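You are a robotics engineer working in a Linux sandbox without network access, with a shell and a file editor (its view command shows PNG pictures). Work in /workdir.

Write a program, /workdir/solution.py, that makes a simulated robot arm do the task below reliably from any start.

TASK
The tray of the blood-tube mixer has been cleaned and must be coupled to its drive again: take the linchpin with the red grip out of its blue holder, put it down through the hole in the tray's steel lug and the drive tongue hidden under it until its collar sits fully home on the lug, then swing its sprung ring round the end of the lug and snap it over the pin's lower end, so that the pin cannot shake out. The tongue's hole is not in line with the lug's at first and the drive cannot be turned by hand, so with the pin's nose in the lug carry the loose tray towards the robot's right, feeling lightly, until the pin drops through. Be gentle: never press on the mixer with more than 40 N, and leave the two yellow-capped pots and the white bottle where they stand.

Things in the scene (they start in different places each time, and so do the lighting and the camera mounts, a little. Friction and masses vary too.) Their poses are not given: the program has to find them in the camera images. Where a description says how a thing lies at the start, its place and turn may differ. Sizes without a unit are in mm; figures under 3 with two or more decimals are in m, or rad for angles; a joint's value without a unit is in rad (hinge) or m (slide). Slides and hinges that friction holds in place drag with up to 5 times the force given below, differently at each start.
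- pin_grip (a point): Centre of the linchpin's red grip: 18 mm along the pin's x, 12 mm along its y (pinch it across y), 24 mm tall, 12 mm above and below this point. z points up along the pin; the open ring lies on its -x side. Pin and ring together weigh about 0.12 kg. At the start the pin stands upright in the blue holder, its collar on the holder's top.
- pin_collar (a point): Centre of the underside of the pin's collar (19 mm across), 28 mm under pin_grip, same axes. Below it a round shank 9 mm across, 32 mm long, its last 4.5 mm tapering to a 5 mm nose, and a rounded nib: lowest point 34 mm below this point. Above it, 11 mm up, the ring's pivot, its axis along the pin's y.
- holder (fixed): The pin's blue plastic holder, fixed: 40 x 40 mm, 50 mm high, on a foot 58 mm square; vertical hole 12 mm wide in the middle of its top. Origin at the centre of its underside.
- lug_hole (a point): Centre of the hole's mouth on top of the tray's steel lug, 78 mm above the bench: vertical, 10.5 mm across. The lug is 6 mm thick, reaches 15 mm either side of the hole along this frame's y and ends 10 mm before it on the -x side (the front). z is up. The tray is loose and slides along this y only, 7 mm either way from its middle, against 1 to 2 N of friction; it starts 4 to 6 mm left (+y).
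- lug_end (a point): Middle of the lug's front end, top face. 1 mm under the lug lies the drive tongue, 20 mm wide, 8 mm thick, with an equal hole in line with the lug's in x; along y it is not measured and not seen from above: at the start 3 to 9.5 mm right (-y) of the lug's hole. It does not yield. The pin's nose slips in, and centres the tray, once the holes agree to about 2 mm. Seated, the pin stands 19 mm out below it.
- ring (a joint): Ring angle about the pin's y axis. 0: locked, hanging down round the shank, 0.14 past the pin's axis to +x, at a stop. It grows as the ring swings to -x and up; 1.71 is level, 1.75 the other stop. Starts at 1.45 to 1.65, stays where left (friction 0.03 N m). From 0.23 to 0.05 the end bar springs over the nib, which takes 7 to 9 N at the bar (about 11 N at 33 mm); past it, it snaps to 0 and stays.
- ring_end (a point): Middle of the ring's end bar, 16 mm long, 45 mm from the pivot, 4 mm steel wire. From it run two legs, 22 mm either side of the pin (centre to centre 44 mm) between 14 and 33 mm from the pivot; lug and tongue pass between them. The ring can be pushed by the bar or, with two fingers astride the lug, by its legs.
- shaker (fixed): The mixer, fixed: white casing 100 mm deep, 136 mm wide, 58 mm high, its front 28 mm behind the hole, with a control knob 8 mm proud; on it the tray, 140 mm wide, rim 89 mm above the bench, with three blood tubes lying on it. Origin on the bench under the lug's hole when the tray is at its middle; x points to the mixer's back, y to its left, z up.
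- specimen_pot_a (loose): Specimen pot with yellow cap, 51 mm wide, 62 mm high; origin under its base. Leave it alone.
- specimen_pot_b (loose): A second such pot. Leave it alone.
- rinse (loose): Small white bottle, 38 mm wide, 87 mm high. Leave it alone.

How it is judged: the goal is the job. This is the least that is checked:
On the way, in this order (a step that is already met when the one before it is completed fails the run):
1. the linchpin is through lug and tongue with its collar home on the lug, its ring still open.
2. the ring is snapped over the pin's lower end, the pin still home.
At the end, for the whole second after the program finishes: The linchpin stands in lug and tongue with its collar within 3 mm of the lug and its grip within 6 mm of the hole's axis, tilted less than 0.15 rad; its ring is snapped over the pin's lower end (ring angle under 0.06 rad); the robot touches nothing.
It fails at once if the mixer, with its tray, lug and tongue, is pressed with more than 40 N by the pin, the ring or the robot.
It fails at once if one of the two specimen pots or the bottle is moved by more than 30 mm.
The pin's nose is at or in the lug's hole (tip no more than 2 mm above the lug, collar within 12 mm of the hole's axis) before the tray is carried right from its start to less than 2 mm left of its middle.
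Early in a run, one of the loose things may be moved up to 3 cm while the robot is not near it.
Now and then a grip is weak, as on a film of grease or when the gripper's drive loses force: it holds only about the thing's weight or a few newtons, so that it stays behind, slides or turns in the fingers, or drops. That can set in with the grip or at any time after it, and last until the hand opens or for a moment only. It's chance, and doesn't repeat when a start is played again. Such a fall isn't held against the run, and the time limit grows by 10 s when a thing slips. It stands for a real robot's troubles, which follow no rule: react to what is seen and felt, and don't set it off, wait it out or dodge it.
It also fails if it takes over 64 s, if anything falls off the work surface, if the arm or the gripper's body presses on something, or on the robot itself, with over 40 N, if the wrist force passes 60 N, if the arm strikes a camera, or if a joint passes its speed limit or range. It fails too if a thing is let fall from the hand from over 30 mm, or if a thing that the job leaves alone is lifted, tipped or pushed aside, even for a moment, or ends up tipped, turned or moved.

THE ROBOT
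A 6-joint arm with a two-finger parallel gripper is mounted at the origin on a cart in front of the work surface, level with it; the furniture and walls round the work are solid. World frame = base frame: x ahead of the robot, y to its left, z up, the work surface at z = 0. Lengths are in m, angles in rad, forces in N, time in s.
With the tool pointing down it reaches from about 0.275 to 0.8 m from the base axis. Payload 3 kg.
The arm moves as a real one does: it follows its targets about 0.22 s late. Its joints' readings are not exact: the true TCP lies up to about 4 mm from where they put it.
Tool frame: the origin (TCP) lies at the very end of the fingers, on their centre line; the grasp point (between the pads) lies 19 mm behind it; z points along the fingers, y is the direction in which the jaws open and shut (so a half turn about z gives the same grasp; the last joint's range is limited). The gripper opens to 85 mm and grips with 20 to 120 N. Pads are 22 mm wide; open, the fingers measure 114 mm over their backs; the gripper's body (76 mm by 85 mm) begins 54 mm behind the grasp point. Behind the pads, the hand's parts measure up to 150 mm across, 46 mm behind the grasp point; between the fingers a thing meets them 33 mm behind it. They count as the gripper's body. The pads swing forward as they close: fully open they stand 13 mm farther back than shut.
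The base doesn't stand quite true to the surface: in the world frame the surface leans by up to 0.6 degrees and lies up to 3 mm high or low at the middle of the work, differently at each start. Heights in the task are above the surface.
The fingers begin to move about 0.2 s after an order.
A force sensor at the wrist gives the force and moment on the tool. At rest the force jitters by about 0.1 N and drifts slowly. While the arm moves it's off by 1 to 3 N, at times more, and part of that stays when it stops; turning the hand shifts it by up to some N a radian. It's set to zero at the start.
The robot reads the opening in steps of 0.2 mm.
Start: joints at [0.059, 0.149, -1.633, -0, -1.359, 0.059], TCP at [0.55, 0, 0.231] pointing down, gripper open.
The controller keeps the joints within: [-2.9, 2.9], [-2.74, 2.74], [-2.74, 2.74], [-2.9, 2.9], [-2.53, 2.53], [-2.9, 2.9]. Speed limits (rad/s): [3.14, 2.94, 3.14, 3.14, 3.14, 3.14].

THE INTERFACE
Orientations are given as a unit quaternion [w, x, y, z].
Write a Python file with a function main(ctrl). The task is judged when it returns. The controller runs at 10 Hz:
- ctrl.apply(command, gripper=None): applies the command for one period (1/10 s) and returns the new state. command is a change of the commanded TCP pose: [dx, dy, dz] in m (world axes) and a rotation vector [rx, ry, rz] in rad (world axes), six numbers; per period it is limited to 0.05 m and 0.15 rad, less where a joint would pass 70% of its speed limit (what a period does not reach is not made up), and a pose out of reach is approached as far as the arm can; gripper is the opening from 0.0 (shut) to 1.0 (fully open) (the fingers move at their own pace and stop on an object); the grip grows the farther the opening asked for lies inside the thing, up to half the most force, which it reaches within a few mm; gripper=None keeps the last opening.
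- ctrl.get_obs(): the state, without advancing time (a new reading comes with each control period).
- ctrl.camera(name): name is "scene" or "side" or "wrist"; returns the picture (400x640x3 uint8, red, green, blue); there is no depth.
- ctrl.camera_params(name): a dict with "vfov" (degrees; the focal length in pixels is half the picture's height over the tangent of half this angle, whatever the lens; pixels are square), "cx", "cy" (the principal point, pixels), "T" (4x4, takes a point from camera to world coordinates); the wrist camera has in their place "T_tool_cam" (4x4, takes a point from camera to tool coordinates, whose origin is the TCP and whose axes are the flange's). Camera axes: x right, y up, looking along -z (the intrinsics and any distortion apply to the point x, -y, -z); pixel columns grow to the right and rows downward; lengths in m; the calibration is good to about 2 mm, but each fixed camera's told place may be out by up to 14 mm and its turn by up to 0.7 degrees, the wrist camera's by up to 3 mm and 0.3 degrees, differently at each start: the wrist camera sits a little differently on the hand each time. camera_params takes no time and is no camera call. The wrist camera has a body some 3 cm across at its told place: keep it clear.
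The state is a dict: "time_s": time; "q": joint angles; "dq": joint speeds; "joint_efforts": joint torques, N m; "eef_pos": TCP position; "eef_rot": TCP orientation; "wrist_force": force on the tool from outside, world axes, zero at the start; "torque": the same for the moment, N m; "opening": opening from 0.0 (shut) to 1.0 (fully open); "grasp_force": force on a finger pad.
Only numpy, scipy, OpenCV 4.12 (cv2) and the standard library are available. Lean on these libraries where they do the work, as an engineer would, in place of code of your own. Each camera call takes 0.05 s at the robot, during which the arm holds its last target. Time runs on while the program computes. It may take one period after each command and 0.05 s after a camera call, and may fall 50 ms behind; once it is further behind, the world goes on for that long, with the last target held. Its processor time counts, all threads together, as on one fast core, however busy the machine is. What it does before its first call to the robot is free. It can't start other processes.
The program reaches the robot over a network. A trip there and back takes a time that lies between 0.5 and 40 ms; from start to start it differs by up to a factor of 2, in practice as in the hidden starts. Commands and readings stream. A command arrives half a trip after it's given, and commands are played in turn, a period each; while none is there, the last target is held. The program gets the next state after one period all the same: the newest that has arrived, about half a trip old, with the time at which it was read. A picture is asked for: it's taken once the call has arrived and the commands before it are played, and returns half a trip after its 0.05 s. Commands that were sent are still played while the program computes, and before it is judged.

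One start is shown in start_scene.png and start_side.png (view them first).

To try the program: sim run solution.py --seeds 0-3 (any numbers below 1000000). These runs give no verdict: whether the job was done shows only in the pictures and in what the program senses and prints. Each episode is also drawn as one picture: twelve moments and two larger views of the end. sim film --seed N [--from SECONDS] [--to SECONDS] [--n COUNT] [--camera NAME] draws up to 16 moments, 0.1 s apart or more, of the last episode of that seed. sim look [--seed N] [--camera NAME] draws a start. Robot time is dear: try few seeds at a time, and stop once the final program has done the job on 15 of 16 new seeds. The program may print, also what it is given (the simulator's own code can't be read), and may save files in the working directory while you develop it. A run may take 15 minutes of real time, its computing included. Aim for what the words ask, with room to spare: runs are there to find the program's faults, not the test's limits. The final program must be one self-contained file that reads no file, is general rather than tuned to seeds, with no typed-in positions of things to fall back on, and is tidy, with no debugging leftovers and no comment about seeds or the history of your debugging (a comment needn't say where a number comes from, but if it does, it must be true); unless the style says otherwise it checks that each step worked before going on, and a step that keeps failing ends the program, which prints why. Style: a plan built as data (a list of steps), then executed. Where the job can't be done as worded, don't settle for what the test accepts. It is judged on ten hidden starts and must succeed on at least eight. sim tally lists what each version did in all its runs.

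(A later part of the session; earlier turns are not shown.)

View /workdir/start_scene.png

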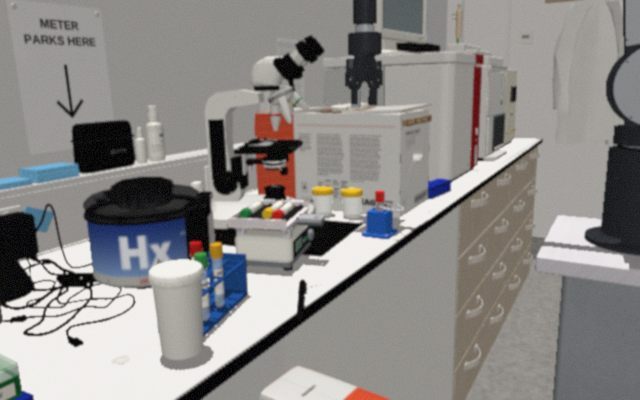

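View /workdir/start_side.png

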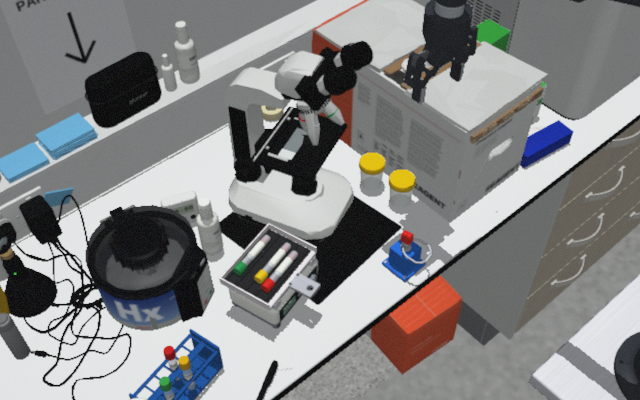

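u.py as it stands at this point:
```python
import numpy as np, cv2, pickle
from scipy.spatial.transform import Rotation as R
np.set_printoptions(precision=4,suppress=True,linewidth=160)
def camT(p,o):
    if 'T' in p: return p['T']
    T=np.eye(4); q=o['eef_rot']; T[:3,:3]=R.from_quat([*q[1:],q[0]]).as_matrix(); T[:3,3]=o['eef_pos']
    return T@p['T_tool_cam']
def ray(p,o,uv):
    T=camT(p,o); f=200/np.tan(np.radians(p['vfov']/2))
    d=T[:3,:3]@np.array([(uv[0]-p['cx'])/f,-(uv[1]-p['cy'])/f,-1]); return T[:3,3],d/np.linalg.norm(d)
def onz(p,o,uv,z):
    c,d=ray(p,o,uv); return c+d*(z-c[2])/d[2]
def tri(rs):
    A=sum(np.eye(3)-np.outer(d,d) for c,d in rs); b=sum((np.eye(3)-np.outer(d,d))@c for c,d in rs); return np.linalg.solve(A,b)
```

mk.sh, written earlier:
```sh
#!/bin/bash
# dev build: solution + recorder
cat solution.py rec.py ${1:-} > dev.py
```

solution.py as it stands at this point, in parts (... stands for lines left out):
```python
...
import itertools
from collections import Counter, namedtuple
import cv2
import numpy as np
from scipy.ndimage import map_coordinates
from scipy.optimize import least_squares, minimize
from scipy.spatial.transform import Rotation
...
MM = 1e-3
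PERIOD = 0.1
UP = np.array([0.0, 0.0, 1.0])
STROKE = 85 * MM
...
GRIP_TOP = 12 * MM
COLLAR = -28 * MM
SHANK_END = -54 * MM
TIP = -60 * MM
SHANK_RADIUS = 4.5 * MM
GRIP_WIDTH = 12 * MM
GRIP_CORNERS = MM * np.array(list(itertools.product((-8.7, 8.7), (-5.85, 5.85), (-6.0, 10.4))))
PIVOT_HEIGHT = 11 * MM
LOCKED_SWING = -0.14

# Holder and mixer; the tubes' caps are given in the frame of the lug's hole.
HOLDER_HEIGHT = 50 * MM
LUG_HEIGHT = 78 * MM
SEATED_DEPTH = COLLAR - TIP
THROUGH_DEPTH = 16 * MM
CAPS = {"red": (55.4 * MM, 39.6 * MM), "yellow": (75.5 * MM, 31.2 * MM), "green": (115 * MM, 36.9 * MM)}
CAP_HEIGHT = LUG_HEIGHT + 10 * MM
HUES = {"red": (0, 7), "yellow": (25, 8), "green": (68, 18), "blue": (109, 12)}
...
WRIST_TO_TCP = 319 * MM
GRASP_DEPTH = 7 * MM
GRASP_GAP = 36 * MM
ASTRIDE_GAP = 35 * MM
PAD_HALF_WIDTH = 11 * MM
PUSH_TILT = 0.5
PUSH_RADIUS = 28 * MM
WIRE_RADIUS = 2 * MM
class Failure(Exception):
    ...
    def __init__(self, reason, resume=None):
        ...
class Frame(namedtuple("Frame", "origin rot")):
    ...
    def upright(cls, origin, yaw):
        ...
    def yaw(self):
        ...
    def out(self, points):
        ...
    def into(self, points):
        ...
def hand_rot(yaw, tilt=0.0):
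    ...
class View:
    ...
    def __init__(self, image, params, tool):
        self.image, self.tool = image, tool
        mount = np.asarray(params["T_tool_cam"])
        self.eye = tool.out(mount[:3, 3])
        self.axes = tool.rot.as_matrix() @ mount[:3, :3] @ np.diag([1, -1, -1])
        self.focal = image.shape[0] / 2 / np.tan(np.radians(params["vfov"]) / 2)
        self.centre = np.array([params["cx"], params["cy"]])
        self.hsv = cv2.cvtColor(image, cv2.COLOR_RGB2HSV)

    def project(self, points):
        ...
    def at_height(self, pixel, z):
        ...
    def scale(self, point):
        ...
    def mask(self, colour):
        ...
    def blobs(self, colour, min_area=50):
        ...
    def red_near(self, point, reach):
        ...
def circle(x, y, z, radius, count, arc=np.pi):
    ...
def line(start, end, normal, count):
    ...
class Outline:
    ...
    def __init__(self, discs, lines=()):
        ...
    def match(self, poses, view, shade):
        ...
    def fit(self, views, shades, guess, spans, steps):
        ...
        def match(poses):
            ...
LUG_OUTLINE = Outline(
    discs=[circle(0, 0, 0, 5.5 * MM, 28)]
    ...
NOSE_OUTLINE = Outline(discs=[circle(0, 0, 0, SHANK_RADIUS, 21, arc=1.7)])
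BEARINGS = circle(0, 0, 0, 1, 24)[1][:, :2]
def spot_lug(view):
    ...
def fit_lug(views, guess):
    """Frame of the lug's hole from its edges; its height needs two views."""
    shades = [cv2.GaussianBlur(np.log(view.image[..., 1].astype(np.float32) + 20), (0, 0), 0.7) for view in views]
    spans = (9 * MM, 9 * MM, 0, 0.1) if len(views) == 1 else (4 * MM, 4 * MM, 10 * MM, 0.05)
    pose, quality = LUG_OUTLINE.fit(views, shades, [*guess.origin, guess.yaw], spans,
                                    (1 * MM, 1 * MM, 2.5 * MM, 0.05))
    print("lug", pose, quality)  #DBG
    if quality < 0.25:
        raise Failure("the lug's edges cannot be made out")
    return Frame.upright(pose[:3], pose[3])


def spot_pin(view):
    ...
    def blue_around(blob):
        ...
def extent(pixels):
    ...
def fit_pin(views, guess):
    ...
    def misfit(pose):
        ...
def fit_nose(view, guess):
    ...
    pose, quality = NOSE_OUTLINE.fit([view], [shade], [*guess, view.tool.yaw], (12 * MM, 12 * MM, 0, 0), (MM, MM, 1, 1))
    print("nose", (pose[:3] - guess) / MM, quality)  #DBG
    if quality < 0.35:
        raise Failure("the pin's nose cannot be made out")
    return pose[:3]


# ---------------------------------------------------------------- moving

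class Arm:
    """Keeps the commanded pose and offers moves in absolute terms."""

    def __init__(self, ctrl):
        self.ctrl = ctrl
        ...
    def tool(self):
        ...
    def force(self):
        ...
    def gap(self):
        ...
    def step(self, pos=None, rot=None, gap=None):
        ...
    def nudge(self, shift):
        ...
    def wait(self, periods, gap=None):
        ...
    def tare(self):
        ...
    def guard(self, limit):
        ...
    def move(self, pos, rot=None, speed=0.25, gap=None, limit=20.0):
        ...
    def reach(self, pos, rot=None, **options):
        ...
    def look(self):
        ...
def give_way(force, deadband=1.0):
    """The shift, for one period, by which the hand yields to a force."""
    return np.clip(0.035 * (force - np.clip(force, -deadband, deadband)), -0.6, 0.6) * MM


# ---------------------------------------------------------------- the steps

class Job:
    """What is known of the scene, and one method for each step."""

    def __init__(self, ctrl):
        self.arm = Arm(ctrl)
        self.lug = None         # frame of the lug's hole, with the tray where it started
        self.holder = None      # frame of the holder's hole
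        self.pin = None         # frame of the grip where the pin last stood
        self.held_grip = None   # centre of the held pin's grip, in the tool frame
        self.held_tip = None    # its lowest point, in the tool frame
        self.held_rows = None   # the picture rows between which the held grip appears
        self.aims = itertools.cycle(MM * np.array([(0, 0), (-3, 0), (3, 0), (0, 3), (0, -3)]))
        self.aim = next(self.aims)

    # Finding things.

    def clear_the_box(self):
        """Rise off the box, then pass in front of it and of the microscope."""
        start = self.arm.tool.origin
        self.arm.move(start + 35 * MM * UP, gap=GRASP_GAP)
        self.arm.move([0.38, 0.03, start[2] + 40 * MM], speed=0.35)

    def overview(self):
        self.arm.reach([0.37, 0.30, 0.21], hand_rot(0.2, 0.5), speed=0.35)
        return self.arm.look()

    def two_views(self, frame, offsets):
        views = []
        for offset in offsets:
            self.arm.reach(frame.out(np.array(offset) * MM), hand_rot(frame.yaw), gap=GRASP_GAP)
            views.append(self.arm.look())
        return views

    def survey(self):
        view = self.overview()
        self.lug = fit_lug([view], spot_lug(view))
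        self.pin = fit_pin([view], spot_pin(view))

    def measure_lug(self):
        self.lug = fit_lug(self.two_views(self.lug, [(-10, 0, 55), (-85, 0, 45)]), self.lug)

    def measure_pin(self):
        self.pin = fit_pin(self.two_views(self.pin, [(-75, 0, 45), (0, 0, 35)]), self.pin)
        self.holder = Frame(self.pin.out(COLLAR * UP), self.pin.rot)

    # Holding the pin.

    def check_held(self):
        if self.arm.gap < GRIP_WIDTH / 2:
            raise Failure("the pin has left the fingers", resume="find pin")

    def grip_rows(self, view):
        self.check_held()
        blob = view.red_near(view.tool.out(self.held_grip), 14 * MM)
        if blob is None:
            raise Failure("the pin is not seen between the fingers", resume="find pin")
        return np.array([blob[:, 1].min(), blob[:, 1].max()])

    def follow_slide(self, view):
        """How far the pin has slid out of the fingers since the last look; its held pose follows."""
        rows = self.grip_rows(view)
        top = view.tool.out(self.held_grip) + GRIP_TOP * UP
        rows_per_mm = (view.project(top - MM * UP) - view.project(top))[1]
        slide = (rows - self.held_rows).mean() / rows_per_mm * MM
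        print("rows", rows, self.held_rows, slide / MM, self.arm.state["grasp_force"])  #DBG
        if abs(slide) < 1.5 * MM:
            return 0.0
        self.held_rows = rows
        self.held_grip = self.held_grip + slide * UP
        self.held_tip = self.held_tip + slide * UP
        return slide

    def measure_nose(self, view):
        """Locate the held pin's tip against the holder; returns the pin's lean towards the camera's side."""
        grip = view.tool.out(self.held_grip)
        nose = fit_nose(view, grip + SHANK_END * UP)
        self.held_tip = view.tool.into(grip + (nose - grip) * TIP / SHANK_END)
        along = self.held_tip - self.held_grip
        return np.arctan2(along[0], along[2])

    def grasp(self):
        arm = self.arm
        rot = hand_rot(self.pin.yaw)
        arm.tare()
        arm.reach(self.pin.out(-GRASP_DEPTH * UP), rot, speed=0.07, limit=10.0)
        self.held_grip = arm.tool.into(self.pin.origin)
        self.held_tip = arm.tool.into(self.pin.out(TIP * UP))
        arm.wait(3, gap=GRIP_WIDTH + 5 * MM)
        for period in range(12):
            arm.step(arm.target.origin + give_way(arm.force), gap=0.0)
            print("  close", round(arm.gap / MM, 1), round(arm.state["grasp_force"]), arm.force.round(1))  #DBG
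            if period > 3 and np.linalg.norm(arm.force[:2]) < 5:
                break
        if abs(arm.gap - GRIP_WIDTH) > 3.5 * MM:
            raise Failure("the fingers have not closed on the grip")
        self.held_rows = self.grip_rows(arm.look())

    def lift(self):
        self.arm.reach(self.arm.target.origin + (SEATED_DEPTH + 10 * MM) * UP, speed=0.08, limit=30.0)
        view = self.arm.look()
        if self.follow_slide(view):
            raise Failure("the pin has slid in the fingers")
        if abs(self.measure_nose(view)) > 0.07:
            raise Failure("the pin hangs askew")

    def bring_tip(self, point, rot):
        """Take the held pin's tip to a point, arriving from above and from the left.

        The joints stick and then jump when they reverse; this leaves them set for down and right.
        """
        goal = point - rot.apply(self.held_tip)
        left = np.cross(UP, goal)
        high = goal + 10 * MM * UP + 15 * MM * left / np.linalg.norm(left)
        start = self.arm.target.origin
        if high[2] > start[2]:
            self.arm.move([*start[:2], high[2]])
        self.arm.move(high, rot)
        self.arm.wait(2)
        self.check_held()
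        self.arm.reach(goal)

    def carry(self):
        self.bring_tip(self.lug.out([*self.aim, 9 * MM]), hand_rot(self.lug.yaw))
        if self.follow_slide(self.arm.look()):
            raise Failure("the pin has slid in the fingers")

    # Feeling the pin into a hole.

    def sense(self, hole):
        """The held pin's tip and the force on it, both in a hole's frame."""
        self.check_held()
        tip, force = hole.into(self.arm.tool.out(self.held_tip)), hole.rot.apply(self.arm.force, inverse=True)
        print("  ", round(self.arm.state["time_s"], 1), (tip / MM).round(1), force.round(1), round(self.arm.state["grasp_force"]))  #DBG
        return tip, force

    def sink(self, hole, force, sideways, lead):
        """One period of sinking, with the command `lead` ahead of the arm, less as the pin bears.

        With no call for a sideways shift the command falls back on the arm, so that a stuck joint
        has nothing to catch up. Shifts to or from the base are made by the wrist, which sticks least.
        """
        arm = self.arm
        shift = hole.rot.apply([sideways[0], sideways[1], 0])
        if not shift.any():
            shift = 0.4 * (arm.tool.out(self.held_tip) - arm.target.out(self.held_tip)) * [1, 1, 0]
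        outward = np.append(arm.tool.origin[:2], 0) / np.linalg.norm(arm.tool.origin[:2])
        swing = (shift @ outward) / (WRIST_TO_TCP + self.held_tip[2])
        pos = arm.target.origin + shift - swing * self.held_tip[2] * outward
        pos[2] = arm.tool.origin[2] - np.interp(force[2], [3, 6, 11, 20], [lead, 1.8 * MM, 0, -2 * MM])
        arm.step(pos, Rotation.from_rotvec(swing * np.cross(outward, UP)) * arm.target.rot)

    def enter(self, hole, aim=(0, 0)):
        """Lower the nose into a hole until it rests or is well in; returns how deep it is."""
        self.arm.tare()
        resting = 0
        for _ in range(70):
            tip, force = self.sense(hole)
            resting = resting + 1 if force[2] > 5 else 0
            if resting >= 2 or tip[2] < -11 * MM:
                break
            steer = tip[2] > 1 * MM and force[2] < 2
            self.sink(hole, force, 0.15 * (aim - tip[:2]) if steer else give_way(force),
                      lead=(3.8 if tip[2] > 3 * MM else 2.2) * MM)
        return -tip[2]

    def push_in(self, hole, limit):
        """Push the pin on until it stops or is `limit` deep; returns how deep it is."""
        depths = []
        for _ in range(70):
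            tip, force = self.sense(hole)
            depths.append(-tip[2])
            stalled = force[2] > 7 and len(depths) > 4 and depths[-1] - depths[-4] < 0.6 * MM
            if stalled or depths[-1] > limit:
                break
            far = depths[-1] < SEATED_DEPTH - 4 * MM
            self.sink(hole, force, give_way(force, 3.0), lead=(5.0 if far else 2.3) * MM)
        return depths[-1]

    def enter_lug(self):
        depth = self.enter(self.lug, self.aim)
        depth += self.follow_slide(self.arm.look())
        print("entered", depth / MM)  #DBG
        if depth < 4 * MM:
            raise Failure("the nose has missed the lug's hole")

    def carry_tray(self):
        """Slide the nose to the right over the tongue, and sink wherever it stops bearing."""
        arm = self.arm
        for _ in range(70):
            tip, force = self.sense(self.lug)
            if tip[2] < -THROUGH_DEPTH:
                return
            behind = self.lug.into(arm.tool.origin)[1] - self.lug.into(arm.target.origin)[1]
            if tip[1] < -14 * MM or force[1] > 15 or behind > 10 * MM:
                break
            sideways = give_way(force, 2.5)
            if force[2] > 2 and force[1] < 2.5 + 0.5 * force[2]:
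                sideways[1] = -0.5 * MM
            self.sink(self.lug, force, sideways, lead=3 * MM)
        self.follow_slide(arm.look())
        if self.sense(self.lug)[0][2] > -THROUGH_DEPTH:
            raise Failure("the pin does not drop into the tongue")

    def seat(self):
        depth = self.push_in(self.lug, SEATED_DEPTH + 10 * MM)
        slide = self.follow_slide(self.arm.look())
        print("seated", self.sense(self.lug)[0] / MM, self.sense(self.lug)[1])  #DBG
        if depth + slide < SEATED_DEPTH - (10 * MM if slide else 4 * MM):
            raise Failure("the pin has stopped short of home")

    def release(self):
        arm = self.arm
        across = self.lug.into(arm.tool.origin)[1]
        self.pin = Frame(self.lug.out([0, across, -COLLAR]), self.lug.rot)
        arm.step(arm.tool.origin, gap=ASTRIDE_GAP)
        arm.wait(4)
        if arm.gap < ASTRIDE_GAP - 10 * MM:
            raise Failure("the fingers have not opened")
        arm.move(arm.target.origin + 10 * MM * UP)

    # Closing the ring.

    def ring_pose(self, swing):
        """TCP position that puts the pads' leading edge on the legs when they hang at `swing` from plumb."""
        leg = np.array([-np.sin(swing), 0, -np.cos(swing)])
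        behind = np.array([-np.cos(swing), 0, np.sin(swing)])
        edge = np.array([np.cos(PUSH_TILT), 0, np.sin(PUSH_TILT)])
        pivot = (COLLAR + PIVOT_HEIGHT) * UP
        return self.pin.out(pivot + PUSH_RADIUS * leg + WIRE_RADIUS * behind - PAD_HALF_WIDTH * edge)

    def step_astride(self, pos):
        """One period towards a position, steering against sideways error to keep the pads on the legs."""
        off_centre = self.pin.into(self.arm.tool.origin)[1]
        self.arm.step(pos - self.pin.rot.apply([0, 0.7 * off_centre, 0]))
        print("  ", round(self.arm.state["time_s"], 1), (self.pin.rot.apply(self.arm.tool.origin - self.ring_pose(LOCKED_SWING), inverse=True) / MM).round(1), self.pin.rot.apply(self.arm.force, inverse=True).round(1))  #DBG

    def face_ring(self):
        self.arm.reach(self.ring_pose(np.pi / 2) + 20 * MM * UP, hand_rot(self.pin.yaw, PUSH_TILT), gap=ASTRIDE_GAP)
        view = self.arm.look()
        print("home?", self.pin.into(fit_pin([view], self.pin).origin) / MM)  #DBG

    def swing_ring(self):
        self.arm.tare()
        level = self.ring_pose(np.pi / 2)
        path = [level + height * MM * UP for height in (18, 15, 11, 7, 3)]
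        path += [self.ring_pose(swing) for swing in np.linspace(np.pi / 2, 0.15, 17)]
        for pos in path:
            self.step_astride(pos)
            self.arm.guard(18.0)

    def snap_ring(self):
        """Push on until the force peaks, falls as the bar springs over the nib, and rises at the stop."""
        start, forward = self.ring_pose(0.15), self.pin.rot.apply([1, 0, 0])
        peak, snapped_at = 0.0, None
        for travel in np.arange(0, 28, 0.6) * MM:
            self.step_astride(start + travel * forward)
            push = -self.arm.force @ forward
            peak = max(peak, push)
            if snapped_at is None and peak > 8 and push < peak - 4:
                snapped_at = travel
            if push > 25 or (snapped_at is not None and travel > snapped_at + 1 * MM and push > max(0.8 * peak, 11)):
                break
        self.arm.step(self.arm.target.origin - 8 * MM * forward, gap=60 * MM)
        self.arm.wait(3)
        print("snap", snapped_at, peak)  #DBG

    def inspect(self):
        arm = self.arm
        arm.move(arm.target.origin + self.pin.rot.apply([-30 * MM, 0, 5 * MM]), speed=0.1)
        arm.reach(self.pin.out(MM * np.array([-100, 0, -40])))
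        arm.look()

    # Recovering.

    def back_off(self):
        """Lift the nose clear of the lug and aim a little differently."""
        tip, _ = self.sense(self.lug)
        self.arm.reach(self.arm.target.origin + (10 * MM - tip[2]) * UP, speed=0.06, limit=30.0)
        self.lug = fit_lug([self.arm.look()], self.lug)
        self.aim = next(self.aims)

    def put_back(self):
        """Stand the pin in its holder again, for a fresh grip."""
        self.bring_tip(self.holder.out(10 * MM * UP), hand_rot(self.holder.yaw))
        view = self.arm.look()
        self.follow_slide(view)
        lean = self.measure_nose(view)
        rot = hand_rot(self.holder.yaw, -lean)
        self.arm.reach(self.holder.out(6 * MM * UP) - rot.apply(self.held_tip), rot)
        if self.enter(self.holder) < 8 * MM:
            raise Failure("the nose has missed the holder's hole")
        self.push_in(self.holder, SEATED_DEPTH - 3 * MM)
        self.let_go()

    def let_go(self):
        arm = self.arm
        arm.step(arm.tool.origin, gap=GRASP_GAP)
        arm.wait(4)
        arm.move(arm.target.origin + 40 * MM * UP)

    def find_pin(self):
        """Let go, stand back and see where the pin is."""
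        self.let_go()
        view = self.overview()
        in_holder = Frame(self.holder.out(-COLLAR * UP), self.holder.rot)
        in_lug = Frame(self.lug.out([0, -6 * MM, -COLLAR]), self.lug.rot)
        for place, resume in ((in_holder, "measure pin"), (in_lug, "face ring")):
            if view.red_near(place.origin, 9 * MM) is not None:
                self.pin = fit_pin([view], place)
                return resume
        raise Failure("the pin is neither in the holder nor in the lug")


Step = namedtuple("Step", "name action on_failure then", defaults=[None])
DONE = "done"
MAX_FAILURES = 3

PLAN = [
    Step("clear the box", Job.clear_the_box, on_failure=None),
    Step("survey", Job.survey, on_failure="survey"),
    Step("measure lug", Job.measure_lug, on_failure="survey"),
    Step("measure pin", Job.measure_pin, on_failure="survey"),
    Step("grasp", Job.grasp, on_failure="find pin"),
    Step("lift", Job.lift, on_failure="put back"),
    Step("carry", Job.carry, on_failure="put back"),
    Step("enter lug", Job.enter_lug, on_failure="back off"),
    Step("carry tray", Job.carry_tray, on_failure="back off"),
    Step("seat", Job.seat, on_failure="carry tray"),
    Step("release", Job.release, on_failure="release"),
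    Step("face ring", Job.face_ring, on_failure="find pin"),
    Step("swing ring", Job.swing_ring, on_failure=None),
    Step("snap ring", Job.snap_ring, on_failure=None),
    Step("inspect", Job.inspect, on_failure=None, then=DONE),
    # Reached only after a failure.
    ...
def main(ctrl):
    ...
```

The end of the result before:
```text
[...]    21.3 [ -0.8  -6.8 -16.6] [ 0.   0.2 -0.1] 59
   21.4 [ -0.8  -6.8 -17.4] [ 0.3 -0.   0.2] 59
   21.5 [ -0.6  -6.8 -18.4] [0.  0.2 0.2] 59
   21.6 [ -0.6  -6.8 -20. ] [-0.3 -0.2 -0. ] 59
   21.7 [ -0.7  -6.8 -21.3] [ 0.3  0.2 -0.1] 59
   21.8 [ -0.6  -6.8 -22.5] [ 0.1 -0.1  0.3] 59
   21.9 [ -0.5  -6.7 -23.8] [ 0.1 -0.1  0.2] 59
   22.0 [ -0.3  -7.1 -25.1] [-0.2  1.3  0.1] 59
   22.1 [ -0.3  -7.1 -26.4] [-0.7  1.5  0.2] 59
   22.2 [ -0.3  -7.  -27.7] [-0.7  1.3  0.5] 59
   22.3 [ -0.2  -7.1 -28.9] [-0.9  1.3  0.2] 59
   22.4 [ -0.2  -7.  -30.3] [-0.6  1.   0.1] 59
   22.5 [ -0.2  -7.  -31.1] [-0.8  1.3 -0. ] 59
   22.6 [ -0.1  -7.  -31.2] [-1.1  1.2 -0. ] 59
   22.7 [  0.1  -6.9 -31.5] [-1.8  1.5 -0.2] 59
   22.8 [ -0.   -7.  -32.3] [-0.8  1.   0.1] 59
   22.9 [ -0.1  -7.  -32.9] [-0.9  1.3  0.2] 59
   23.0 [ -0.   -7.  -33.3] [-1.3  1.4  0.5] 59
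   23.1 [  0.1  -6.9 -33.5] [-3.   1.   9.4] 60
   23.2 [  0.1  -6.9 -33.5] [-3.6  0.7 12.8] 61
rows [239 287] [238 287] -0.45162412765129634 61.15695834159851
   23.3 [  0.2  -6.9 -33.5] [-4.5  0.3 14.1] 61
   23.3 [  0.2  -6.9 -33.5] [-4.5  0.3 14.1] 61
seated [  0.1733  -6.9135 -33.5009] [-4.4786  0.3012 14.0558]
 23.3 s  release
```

```bash
cd /workdir; python3 - <<'E'
exec(open('ed.py').read())
rep('''            steer = tip[2] > 1 * MM and force[2] < 2
            self.sink(hole, force, 0.15 * (aim - tip[:2]) if steer else give_way(force),''','''            touched = touched or (tip[2] < 2 * MM and np.linalg.norm(force) > 1.3)
            self.sink(hole, force, give_way(force) if touched else 0.15 * (aim - tip[:2]),''')
rep('''        resting = 0
        for _ in range(70):''','''        resting, touched = 0, False
        for _ in range(70):''')
rep('''LOCKED_SWING = -0.14
''','''LOCKED_SWING = -0.14
# One side of the ring: distance from the pivot, distance from the pin's centre plane.
RING_SIDE = MM * np.array([(6, 18.5), (14, 22), (33, 22), (41, 17)])
''')
rep('''        self.hsv = cv2.cvtColor(image, cv2.COLOR_RGB2HSV)
''','''        self.hsv = cv2.cvtColor(image, cv2.COLOR_RGB2HSV)
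        self.shade = cv2.GaussianBlur(np.log(image[..., 1].astype(np.float32) + 20), (0, 0), 0.7)
''')
rep('''    shades = [cv2.GaussianBlur(np.log(view.image[..., 1].astype(np.float32) + 20), (0, 0), 0.7) for view in views]
''','')
rep("LUG_OUTLINE.fit(views, shades,","LUG_OUTLINE.fit(views, [view.shade for view in views],")
rep('''# ---------------------------------------------------------------- moving''','''def fit_ring(view, pin):
    """The ring's swing from plumb: the one that puts both flanks of its wire on edges in the picture."""
    radius, side = np.vstack([np.linspace(a, b, 8) for a, b in zip(RING_SIDE, RING_SIDE[1:])]).T
    swings = np.arange(LOCKED_SWING - 0.1, 1.7, 0.03)
    scale = view.scale(pin.origin + COLLAR * UP)
    match = np.zeros((len(swings), 25))
    shifts = np.array(list(itertools.product(np.linspace(-2, 2, 5) * 0.7 * MM * scale, repeat=2)))[:, None]
    for (i, swing), sign in itertools.product(enumerate(swings), (-1, 1)):
        wire = np.column_stack([-radius * np.sin(swing), sign * side, COLLAR + PIVOT_HEIGHT - radius * np.cos(swing)])
        pixels = view.project(pin.out(wire))
        along = np.gradient(pixels, axis=0)
        across = along[:, ::-1] * [1, -1] / np.linalg.norm(along, axis=1, keepdims=True)
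        offsets = WIRE_RADIUS * scale * np.array([-1, -1, 1, 1]) + [-0.9, 0.9, -0.9, 0.9]
        probes = pixels + shifts + offsets[:, None, None, None] * across
        shade = map_coordinates(view.shade, [probes[..., 1], probes[..., 0]], order=1, mode="nearest")
        contrast = np.abs(shade[::2] - shade[1::2])
        match[i] += (contrast / (0.1 + contrast)).mean((0, 2)) / 2
    print("ring", swings[match.max(1).argmax()], match.max(1)[:20:2].round(2), match.max(1)[20:].max())  #DBG
    return swings[match.max(1).argmax()]


# ---------------------------------------------------------------- moving''')
between('''        print("snap", snapped_at''','''    # Recovering''','''        self.snapped = snapped_at is not None and push > 10
        print("snap", snapped_at, peak)  #DBG

    def inspect(self):
        """Stand back and see, from the front, that the pin is home and the ring hangs behind its nose."""
        arm = self.arm
        arm.move(arm.target.origin + self.pin.rot.apply([-30 * MM, 0, 5 * MM]), speed=0.1, gap=60 * MM, limit=30.0)
        arm.reach(self.pin.out(MM * np.array([-100, 0, -35])))
        view = arm.look()
        pin = fit_pin([view], self.pin)
        print("final", self.pin.into(pin.origin) / MM)  #DBG
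        if np.linalg.norm(self.pin.into(pin.origin)) > 7 * MM:
            raise Failure("the pin is no longer home", resume="find pin")
        if fit_ring(view, pin) > LOCKED_SWING + (0.35 if self.snapped else 0.08):
            raise Failure("the ring has not snapped shut")

''')
rep("        self.aim = next(self.aims)\n\n    # Finding","        self.aim = next(self.aims)\n        self.snapped = False    # whether the ring was felt to spring over the nib\n\n    # Finding")
rep('Job.inspect, on_failure=None','Job.inspect, on_failure="face ring"')
rep('Job.swing_ring, on_failure=None','Job.swing_ring, on_failure="inspect"')
save()
E
cat > t_nosnap.py <<'E'
_snap=Job.snap_ring; _n=[0]
def _half(self):
    _n[0]+=1
    if _n[0]>1: return _snap(self)
    start, forward = self.ring_pose(0.15), self.pin.rot.apply([1, 0, 0])
    for travel in np.arange(0, 28, 0.4) * MM:
        self.step_astride(start + travel * forward)
        if -self.arm.force @ forward>7: break
    self.arm.step(self.arm.target.origin - 8 * MM * forward, gap=60 * MM); self.arm.wait(3)
PLAN[:]=[s._replace(action=_half) if s.name=='snap ring' else s for s in PLAN]
E
./mk.sh t_nosnap.py; sim run dev.py --seeds 7-9 > o.txt; cat o.txt
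```

```text
seed 7: ran (43.88 s, 0.13 s of it while the program computed)
  peaks (forces smoothed over 0.04 s; joint_speed as a share of its limit): {'wrist_N': 14.53, 'joint_speed': 0.36}
  printed:
      0.0 s  clear the box
      1.0 s  survey
    lug [0.4552 0.4043 0.078  0.3209] 0.7230646014213562
    pin [435.3668 199.6252  78.2277   0.2546] 0.20146120564336348
      2.9 s  measure lug
    lug [0.4556 0.4036 0.081  0.3231] 0.5211238265037537
      5.8 s  measure pin
    pin [436.0618 200.0482  78.8669   0.2886] 0.3127485892408885
      8.8 s  grasp
     11.1 s  lift
    rows [237 286] [237 286] -0.0 59.21171486377716
    nose [0.1548 0.507  0.    ] 0.678862988948822
     12.5 s  carry
    rows [237 286] [237 286] -0.0 59.20797944068909
     15.2 s  enter lug
    rows [237 285] [237 286] 0.4569303973501651 60.40936052799225
    entered 7.935883859581381
     18.6 s  carry tray
     24.8 s  seat
    rows [237 285] [237 286] 0.45492536863857413 60.1087886095047
    seated [  0.5732  -3.3642 -32.555 ] [-2.485  -1.4628  7.481 ]
     26.5 s  release
     27.3 s  face ring
    pin [455.2328 399.8284 109.6651   0.3241] 0.3390035359540328
    home? [-1.5604  0.1715  0.6781]
     28.8 s  swing ring
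     31.2 s  snap ring
     33.3 s  inspect
    pin [453.6902 398.8951 111.2516   0.3477] 0.9638424387413034
    final [-3.3195 -0.2237  2.2646]
    ring 0.05999999999999997 [0.61 0.6  0.61 0.59 0.61 0.63 0.55 0.51 0.49 0.41] 0.35688863694667816
             failed: the ring has not snapped shut
     34.7 s  face ring
    pin [455.9183 399.3369 109.9252   0.3404] 0.3057260179899803
    home? [-1.0664 -0.5123  0.9381]
     35.9 s  swing ring
     38.3 s  snap ring
    snap 0.010799999999999999 11.871313591452665
     41.1 s  inspect
    pin [453.9666 399.1197 111.1785   0.3471] 0.8507637817279486
    final [-2.986  -0.0985  2.1915]
    ring -0.18000000000000002 [0.58 0.59 0.57 0.52 0.45 0.41 0.35 0.33 0.33 0.32] 0.2904267683625221
    The pin is home and its ring is snapped shut.
    saved d/r220658_45.pkl
seed 8: ran (43.74 s, 0.22 s of it while the program computed)
  peaks (forces smoothed over 0.04 s; joint_speed as a share of its limit): {'wrist_N': 13.65, 'joint_speed': 0.36}
  printed:
      0.0 s  clear the box
      1.0 s  survey
    lug [0.41   0.401  0.078  0.4768] 0.6990029215812683
    pin [435.3514 178.8125  78.0584  -0.4298] 0.29466100949153695
      2.9 s  measure lug
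    lug [0.4104 0.4009 0.0799 0.481 ] 0.5388252139091492
      5.9 s  measure pin
    pin [436.8551 178.8257  78.7658  -0.4464] 0.5013463321923727
      9.3 s  grasp
     11.6 s  lift
             failed: the pin has left the fingers
     12.8 s  find pin
    pin [435.5241 179.1283  78.8284  -0.407 ] 0.2626457098342038
     15.7 s  measure pin
    pin [437.1465 178.9836  78.9329  -0.4287] 0.3662721031509334
     18.8 s  grasp
     21.1 s  lift
    rows [238 285] [238 285] -0.0 59.34328615665436
    nose [-0.0442  0.3947  0.    ] 0.673635721206665
     22.4 s  carry
    rows [238 286] [238 285] -0.4574274067869466 59.33524668216705
     25.6 s  enter lug
    rows [238 286] [238 285] -0.4579152967142053 60.71636080741882
    entered 8.539831049848276
     29.2 s  carry tray
     31.6 s  seat
    rows [238 286] [238 285] -0.4541636177451715 60.37440061569214
    seated [  0.9593  -8.0782 -33.3307] [-5.218   2.5971  8.6102]
     33.8 s  release
     34.6 s  face ring
    pin [412.5218 393.7083 108.4616   0.4121] 0.2748267456652578
    home? [-1.4514  0.8708  0.5857]
     36.3 s  swing ring
     38.7 s  snap ring
     41.0 s  inspect
    pin [410.4629 392.8652 109.7594   0.4978] 1.0938879144940665
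    final [-3.6667  1.076   1.8835]
    ring -0.15000000000000002 [0.63 0.62 0.63 0.62 0.6  0.61 0.55 0.49 0.45 0.41] 0.3703051209449768
    The pin is home and its ring is snapped shut.
    saved d/r220663_74.pkl
seed 9: ran (40.97 s, 0.13 s of it while the program computed)
  peaks (forces smoothed over 0.04 s; joint_speed as a share of its limit): {'wrist_N': 18.42, 'joint_speed': 0.37}
  printed:
      0.0 s  clear the box
      1.0 s  survey
    lug [0.489  0.3077 0.078  0.481 ] 0.7276759743690491
    pin [489.3015 212.1017  78.1602   0.436 ] 0.2861728715024398
      2.9 s  measure lug
    lug [0.4897 0.308  0.0782 0.4906] 0.6390978693962097
      5.9 s  measure pin
    pin [490.104  212.5315  77.8572   0.4463] 0.3148243166123442
      8.4 s  grasp
     11.4 s  lift
    rows [238 286] [238 286] -0.0 59.50710475444794
    nose [ 0.2701 -1.7094  0.    ] 0.5143908262252808
     12.9 s  carry
    rows [238 286] [238 286] -0.0 59.507914781570435
     15.0 s  enter lug
    rows [238 286] [238 286] -0.0 60.86308300495148
    entered 8.478619784359527
     18.5 s  carry tray
     21.6 s  seat
    rows [238 286] [238 286] -0.0 61.399120688438416
    seated [  0.0283  -6.2255 -33.0515] [-4.6137 10.8238 10.643 ]
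     23.5 s  release
     24.3 s  face ring
    pin [490.3626 303.4125 106.9653   0.5478] 0.24309620184936317
    home? [-1.5261  0.4263  0.7785]
     26.0 s  swing ring
     28.4 s  snap ring
     30.5 s  inspect
    pin [489.4145 302.9581 107.7472   0.5077] 0.9319335630687217
    final [-2.5764  0.4722  1.5605]
    ring 0.08999999999999994 [0.53 0.52 0.57 0.56 0.61 0.63 0.6  0.51 0.49 0.43] 0.3712232708930969
             failed: the ring has not snapped shut
     31.9 s  face ring
    pin [490.7759 303.4855 107.0936   0.4525] 0.3700254266412356
    home? [-1.1271  0.2959  0.9068]
     33.1 s  swing ring
     35.5 s  snap ring
    snap 0.010199999999999999 11.78208351533945
     38.2 s  inspect
    pin [488.9174 303.2739 108.049    0.378 ] 0.7218430713326933
    final [-2.8662  0.985   1.8622]
    ring -0.15000000000000002 [0.5  0.54 0.55 0.47 0.45 0.34 0.29 0.26 0.26 0.25] 0.24359288066625595
    The pin is home and its ring is snapped shut.
    saved d/r220654_28.pkl
seed 7 drawn, picture: /workdir/pics/film_16_7.png
seed 8 drawn, picture: /workdir/pics/film_16_8.png
seed 9 drawn, picture: /workdir/pics/film_16_9.png
3 run
```

```bash
cd /workdir; python3 -c "
from u import *
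ims=[]
for f,ii in (('d/r220658_45.pkl',(-3,-1)),('d/r220663_74.pkl',(-1,)),('d/r220654_28.pkl',(-3,-1)),('d/r220551_50.pkl',(-1,))):
    S,L=pickle.load(open(f,'rb'))
    for i in ii: ims.append(cv2.resize(S[i][2][0:140,265:385,::-1],None,fx=4,fy=4,interpolation=cv2.INTER_CUBIC))
cv2.imwrite('m.png',np.vstack([np.hstack(ims[:3]),np.hstack(ims[3:])]))"; sed -n '/carry tray/,/seat/p' d/r220658_45.txt | awk 'NR%2==0';  sed -n '/carry tray/,/release/p' d/r220654_28.txt; grep close d/r220663_74.txt
```

View /workdir/m.png

```text
   18.6 [ 0.4  0.3 -8. ] [-2.1 -1.1  9.1] 60
   18.8 [ 0.4  0.3 -8. ] [-2.2 -1.2  9.2] 60
   18.9 [ 0.4  0.3 -8. ] [-2.1 -1.1  9.2] 60
   19.1 [ 0.4  0.4 -8. ] [-2.  -1.3  9.1] 60
   19.4 [ 0.4  0.3 -8. ] [-2.  -1.1  9. ] 60
   19.6 [ 0.4  0.3 -8. ] [-1.9 -1.2  9. ] 60
   19.8 [ 0.4  0.3 -8. ] [-2.  -1.1  9. ] 60
   19.9 [ 0.4  0.3 -8. ] [-2.1 -1.   9.1] 60
   20.1 [ 0.6 -0.1 -8. ] [-1.7  1.8  8.4] 60
   20.4 [ 0.8 -0.9 -8.1] [-1.1  3.2  5.2] 60
   20.6 [ 0.  -5.7 -8.8] [-0.3  1.4  0.4] 59
   20.8 [ -0.1  -7.  -10.2] [0.1 4.6 3.6] 60
   20.9 [ -0.4  -7.  -11.1] [0.5 7.3 6. ] 60
   21.1 [ -0.2  -6.9 -11.5] [-0.4  7.7  6.4] 60
   21.4 [ -0.1  -6.9 -11.8] [-0.6  8.3  6.6] 60
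   21.6 [  0.   -6.8 -11.9] [-0.8  8.4  6.6] 60
   21.8 [  0.1  -6.8 -12. ] [-1.   8.4  6.9] 60
   21.9 [  0.2  -6.7 -12.1] [-1.3  8.3  7.7] 60
   22.1 [  0.2  -6.7 -12.1] [-1.4  8.1  7.7] 60
   22.4 [  0.3  -6.7 -12.1] [-1.6  7.9  7.3] 60
   22.6 [  0.4  -6.6 -12.1] [-1.9  7.6  7.4] 61
   22.8 [  0.4  -6.6 -12.2] [-2.1  7.4  7. ] 60
   22.9 [  0.5  -6.6 -12.1] [-2.5  7.3  6.5] 60
   23.1 [  0.6  -6.5 -12.2] [-2.8  7.   6.2] 60
   23.4 [  0.6  -6.5 -12.4] [-2.5  7.5  7.2] 60
   23.6 [  0.7  -6.5 -12.5] [-2.9  7.6  7. ] 60
   23.8 [  0.7  -6.5 -12.5] [-2.8  7.6  7. ] 60
   23.9 [  0.7  -6.5 -12.5] [-2.8  7.4  6.9] 60
   24.1 [  0.5  -6.1 -12.5] [-2.   5.   6.1] 60
   24.4 [  0.4  -5.1 -13.6] [-0.7  0.3  0.8] 59
   24.6 [ -0.1  -3.5 -15.1] [-0.3 -1.2  0.3] 59
   24.8 [  0.2  -3.5 -16.8] [-0.3  0.1  0.2] 59
 18.5 s  carry tray
   18.5 [ 0.4  0.8 -8.5] [-1.7 -2.5 10. ] 61
   18.6 [ 0.4  0.8 -8.5] [-1.7 -2.5 10.2] 61
   18.7 [ 0.4  0.8 -8.5] [-1.7 -2.5 10.2] 61
   18.8 [ 0.4  0.8 -8.5] [-1.8 -2.5 10.2] 61
   18.9 [ 0.4  0.8 -8.5] [-1.7 -2.5 10.1] 61
   19.0 [ 0.4  0.8 -8.5] [-1.8 -2.4 10.2] 61
   19.1 [ 0.4  0.8 -8.5] [-1.6 -2.6 10.2] 61
   19.2 [ 0.4  0.8 -8.5] [-2.  -2.6 10.2] 61
   19.3 [ 0.4  0.8 -8.5] [-1.6 -2.5 10.2] 61
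   19.4 [ 0.4  0.8 -8.5] [-1.5 -2.6 10.1] 61
   19.5 [ 0.4  0.8 -8.5] [-1.5 -2.5 10.1] 61
   19.6 [ 0.4  0.8 -8.5] [-1.7 -2.6 10. ] 61
   19.7 [ 0.4  0.8 -8.5] [-1.5 -2.4 10.1] 61
   19.8 [ 0.4  0.8 -8.5] [-1.6 -2.5 10.2] 61
   19.9 [ 0.4  0.8 -8.5] [-1.6 -2.5 10.1] 61
   20.0 [ 0.5  0.6 -8.5] [-1.7  0.1 10. ] 61
   20.1 [ 0.5  0.2 -8.5] [-0.9  1.3  9. ] 61
   20.2 [ 0.5 -0.2 -8.5] [-0.3  1.3  8. ] 61
   20.3 [ 0.5 -0.6 -8.5] [-0.9  2.2  6.8] 60
   20.4 [ 0.5 -1.1 -8.6] [-1.4  2.4  5.5] 60
   20.5 [ 0.6 -2.3 -8.6] [-1.4  0.8  0.4] 60
   20.6 [ 0.1 -4.9 -9.4] [-0.6  1.3  0.3] 60
   20.7 [ -0.4  -6.7 -10.3] [0.4 0.8 0.5] 60
   20.8 [ -0.4  -6.8 -11. ] [-0.2  0.9  0.3] 60
   20.9 [  0.   -6.7 -11.6] [-0.7  2.3  2. ] 60
   21.0 [  0.1  -6.7 -12.3] [-1.   3.1  2.9] 60
   21.1 [  0.1  -6.6 -12.8] [-1.5  4.3  4.7] 60
   21.2 [  0.2  -6.6 -13.3] [-1.5  4.9  0.6] 60
   21.3 [ -0.1  -6.6 -14.4] [-1.3  6.7  1.1] 60
   21.4 [ -0.1  -6.6 -14.9] [-1.5  6.7  1.5] 60
   21.5 [ -0.1  -6.6 -15.7] [-1.6  7.4  1.5] 60
   21.6 [ -0.1  -6.6 -16.5] [-1.5  7.4  1.4] 60
 21.6 s  seat
   21.6 [ -0.1  -6.6 -16.5] [-1.5  7.4  1.4] 60
   21.7 [ -0.1  -6.6 -17.3] [-1.5  7.9  1.8] 60
   21.8 [ -0.1  -6.6 -18.3] [-1.8  8.1  1.9] 60
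   21.9 [ -0.1  -6.6 -19.9] [-1.4  8.6  1.6] 60
   22.0 [ -0.1  -6.6 -21.2] [-1.9  9.   2.2] 60
   22.1 [ -0.1  -6.5 -22.5] [-1.7  9.2  1.9] 60
   22.2 [ -0.1  -6.5 -23.8] [-2.1  9.7  2.4] 60
   22.3 [ -0.1  -6.5 -25.2] [-2.4 10.3  2.3] 60
   22.4 [ -0.1  -6.5 -26.4] [-2.2 10.8  2.6] 60
   22.5 [ -0.1  -6.5 -27.8] [-2.1 11.   2.6] 60
   22.6 [ -0.2  -6.5 -29.1] [-2.3 11.5  2.7] 60
   22.7 [ -0.1  -6.5 -30.4] [-2.5 12.   2.5] 60
   22.8 [ -0.2  -6.5 -31.3] [-2.6 12.5  2.9] 61
   22.9 [ -0.2  -6.5 -31.5] [-2.9 12.4  3.1] 61
   23.0 [ -0.1  -6.5 -31.9] [-2.8 13.1  2.6] 61
   23.1 [ -0.1  -6.5 -32.6] [-3.1 13.   3.3] 61
   23.2 [ -0.1  -6.5 -33. ] [-4.1 13.6  8.1] 61
   23.3 [  0.   -6.4 -33. ] [-4.8 13.7 11.1] 62
   23.4 [  0.1  -6.4 -33. ] [-5.  13.9 12.3] 62
rows [238 286] [238 286] -0.0 61.399120688438416
   23.5 [  0.   -6.2 -33.1] [-4.6 10.8 10.6] 61
   23.5 [  0.   -6.2 -33.1] [-4.6 10.8 10.6] 61
seated [  0.0283  -6.2255 -33.0515] [-4.6137 10.8238 10.643 ]
 23.5 s  release
  close 17.1 0 [ 0.5 -0.2  0.3]
  close 17.1 0 [ 0.4 -0.1  0.3]
  close 10.4 56 [-1.6 -1.5 12.5]
  close 10.4 61 [ 0.6  0.  14. ]
  close 10.4 60 [1.  0.2 4.6]
  close 17.1 0 [ 0.1 -0.3  0.1]
  close 17.1 0 [ 0.1 -0.3  0. ]
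  close 10.4 55 [-1.9 -1.1 11.2]
  close 10.4 61 [ 0.3  0.2 12.5]
  close 10.4 61 [ 0.2  0.3 12.5]
```

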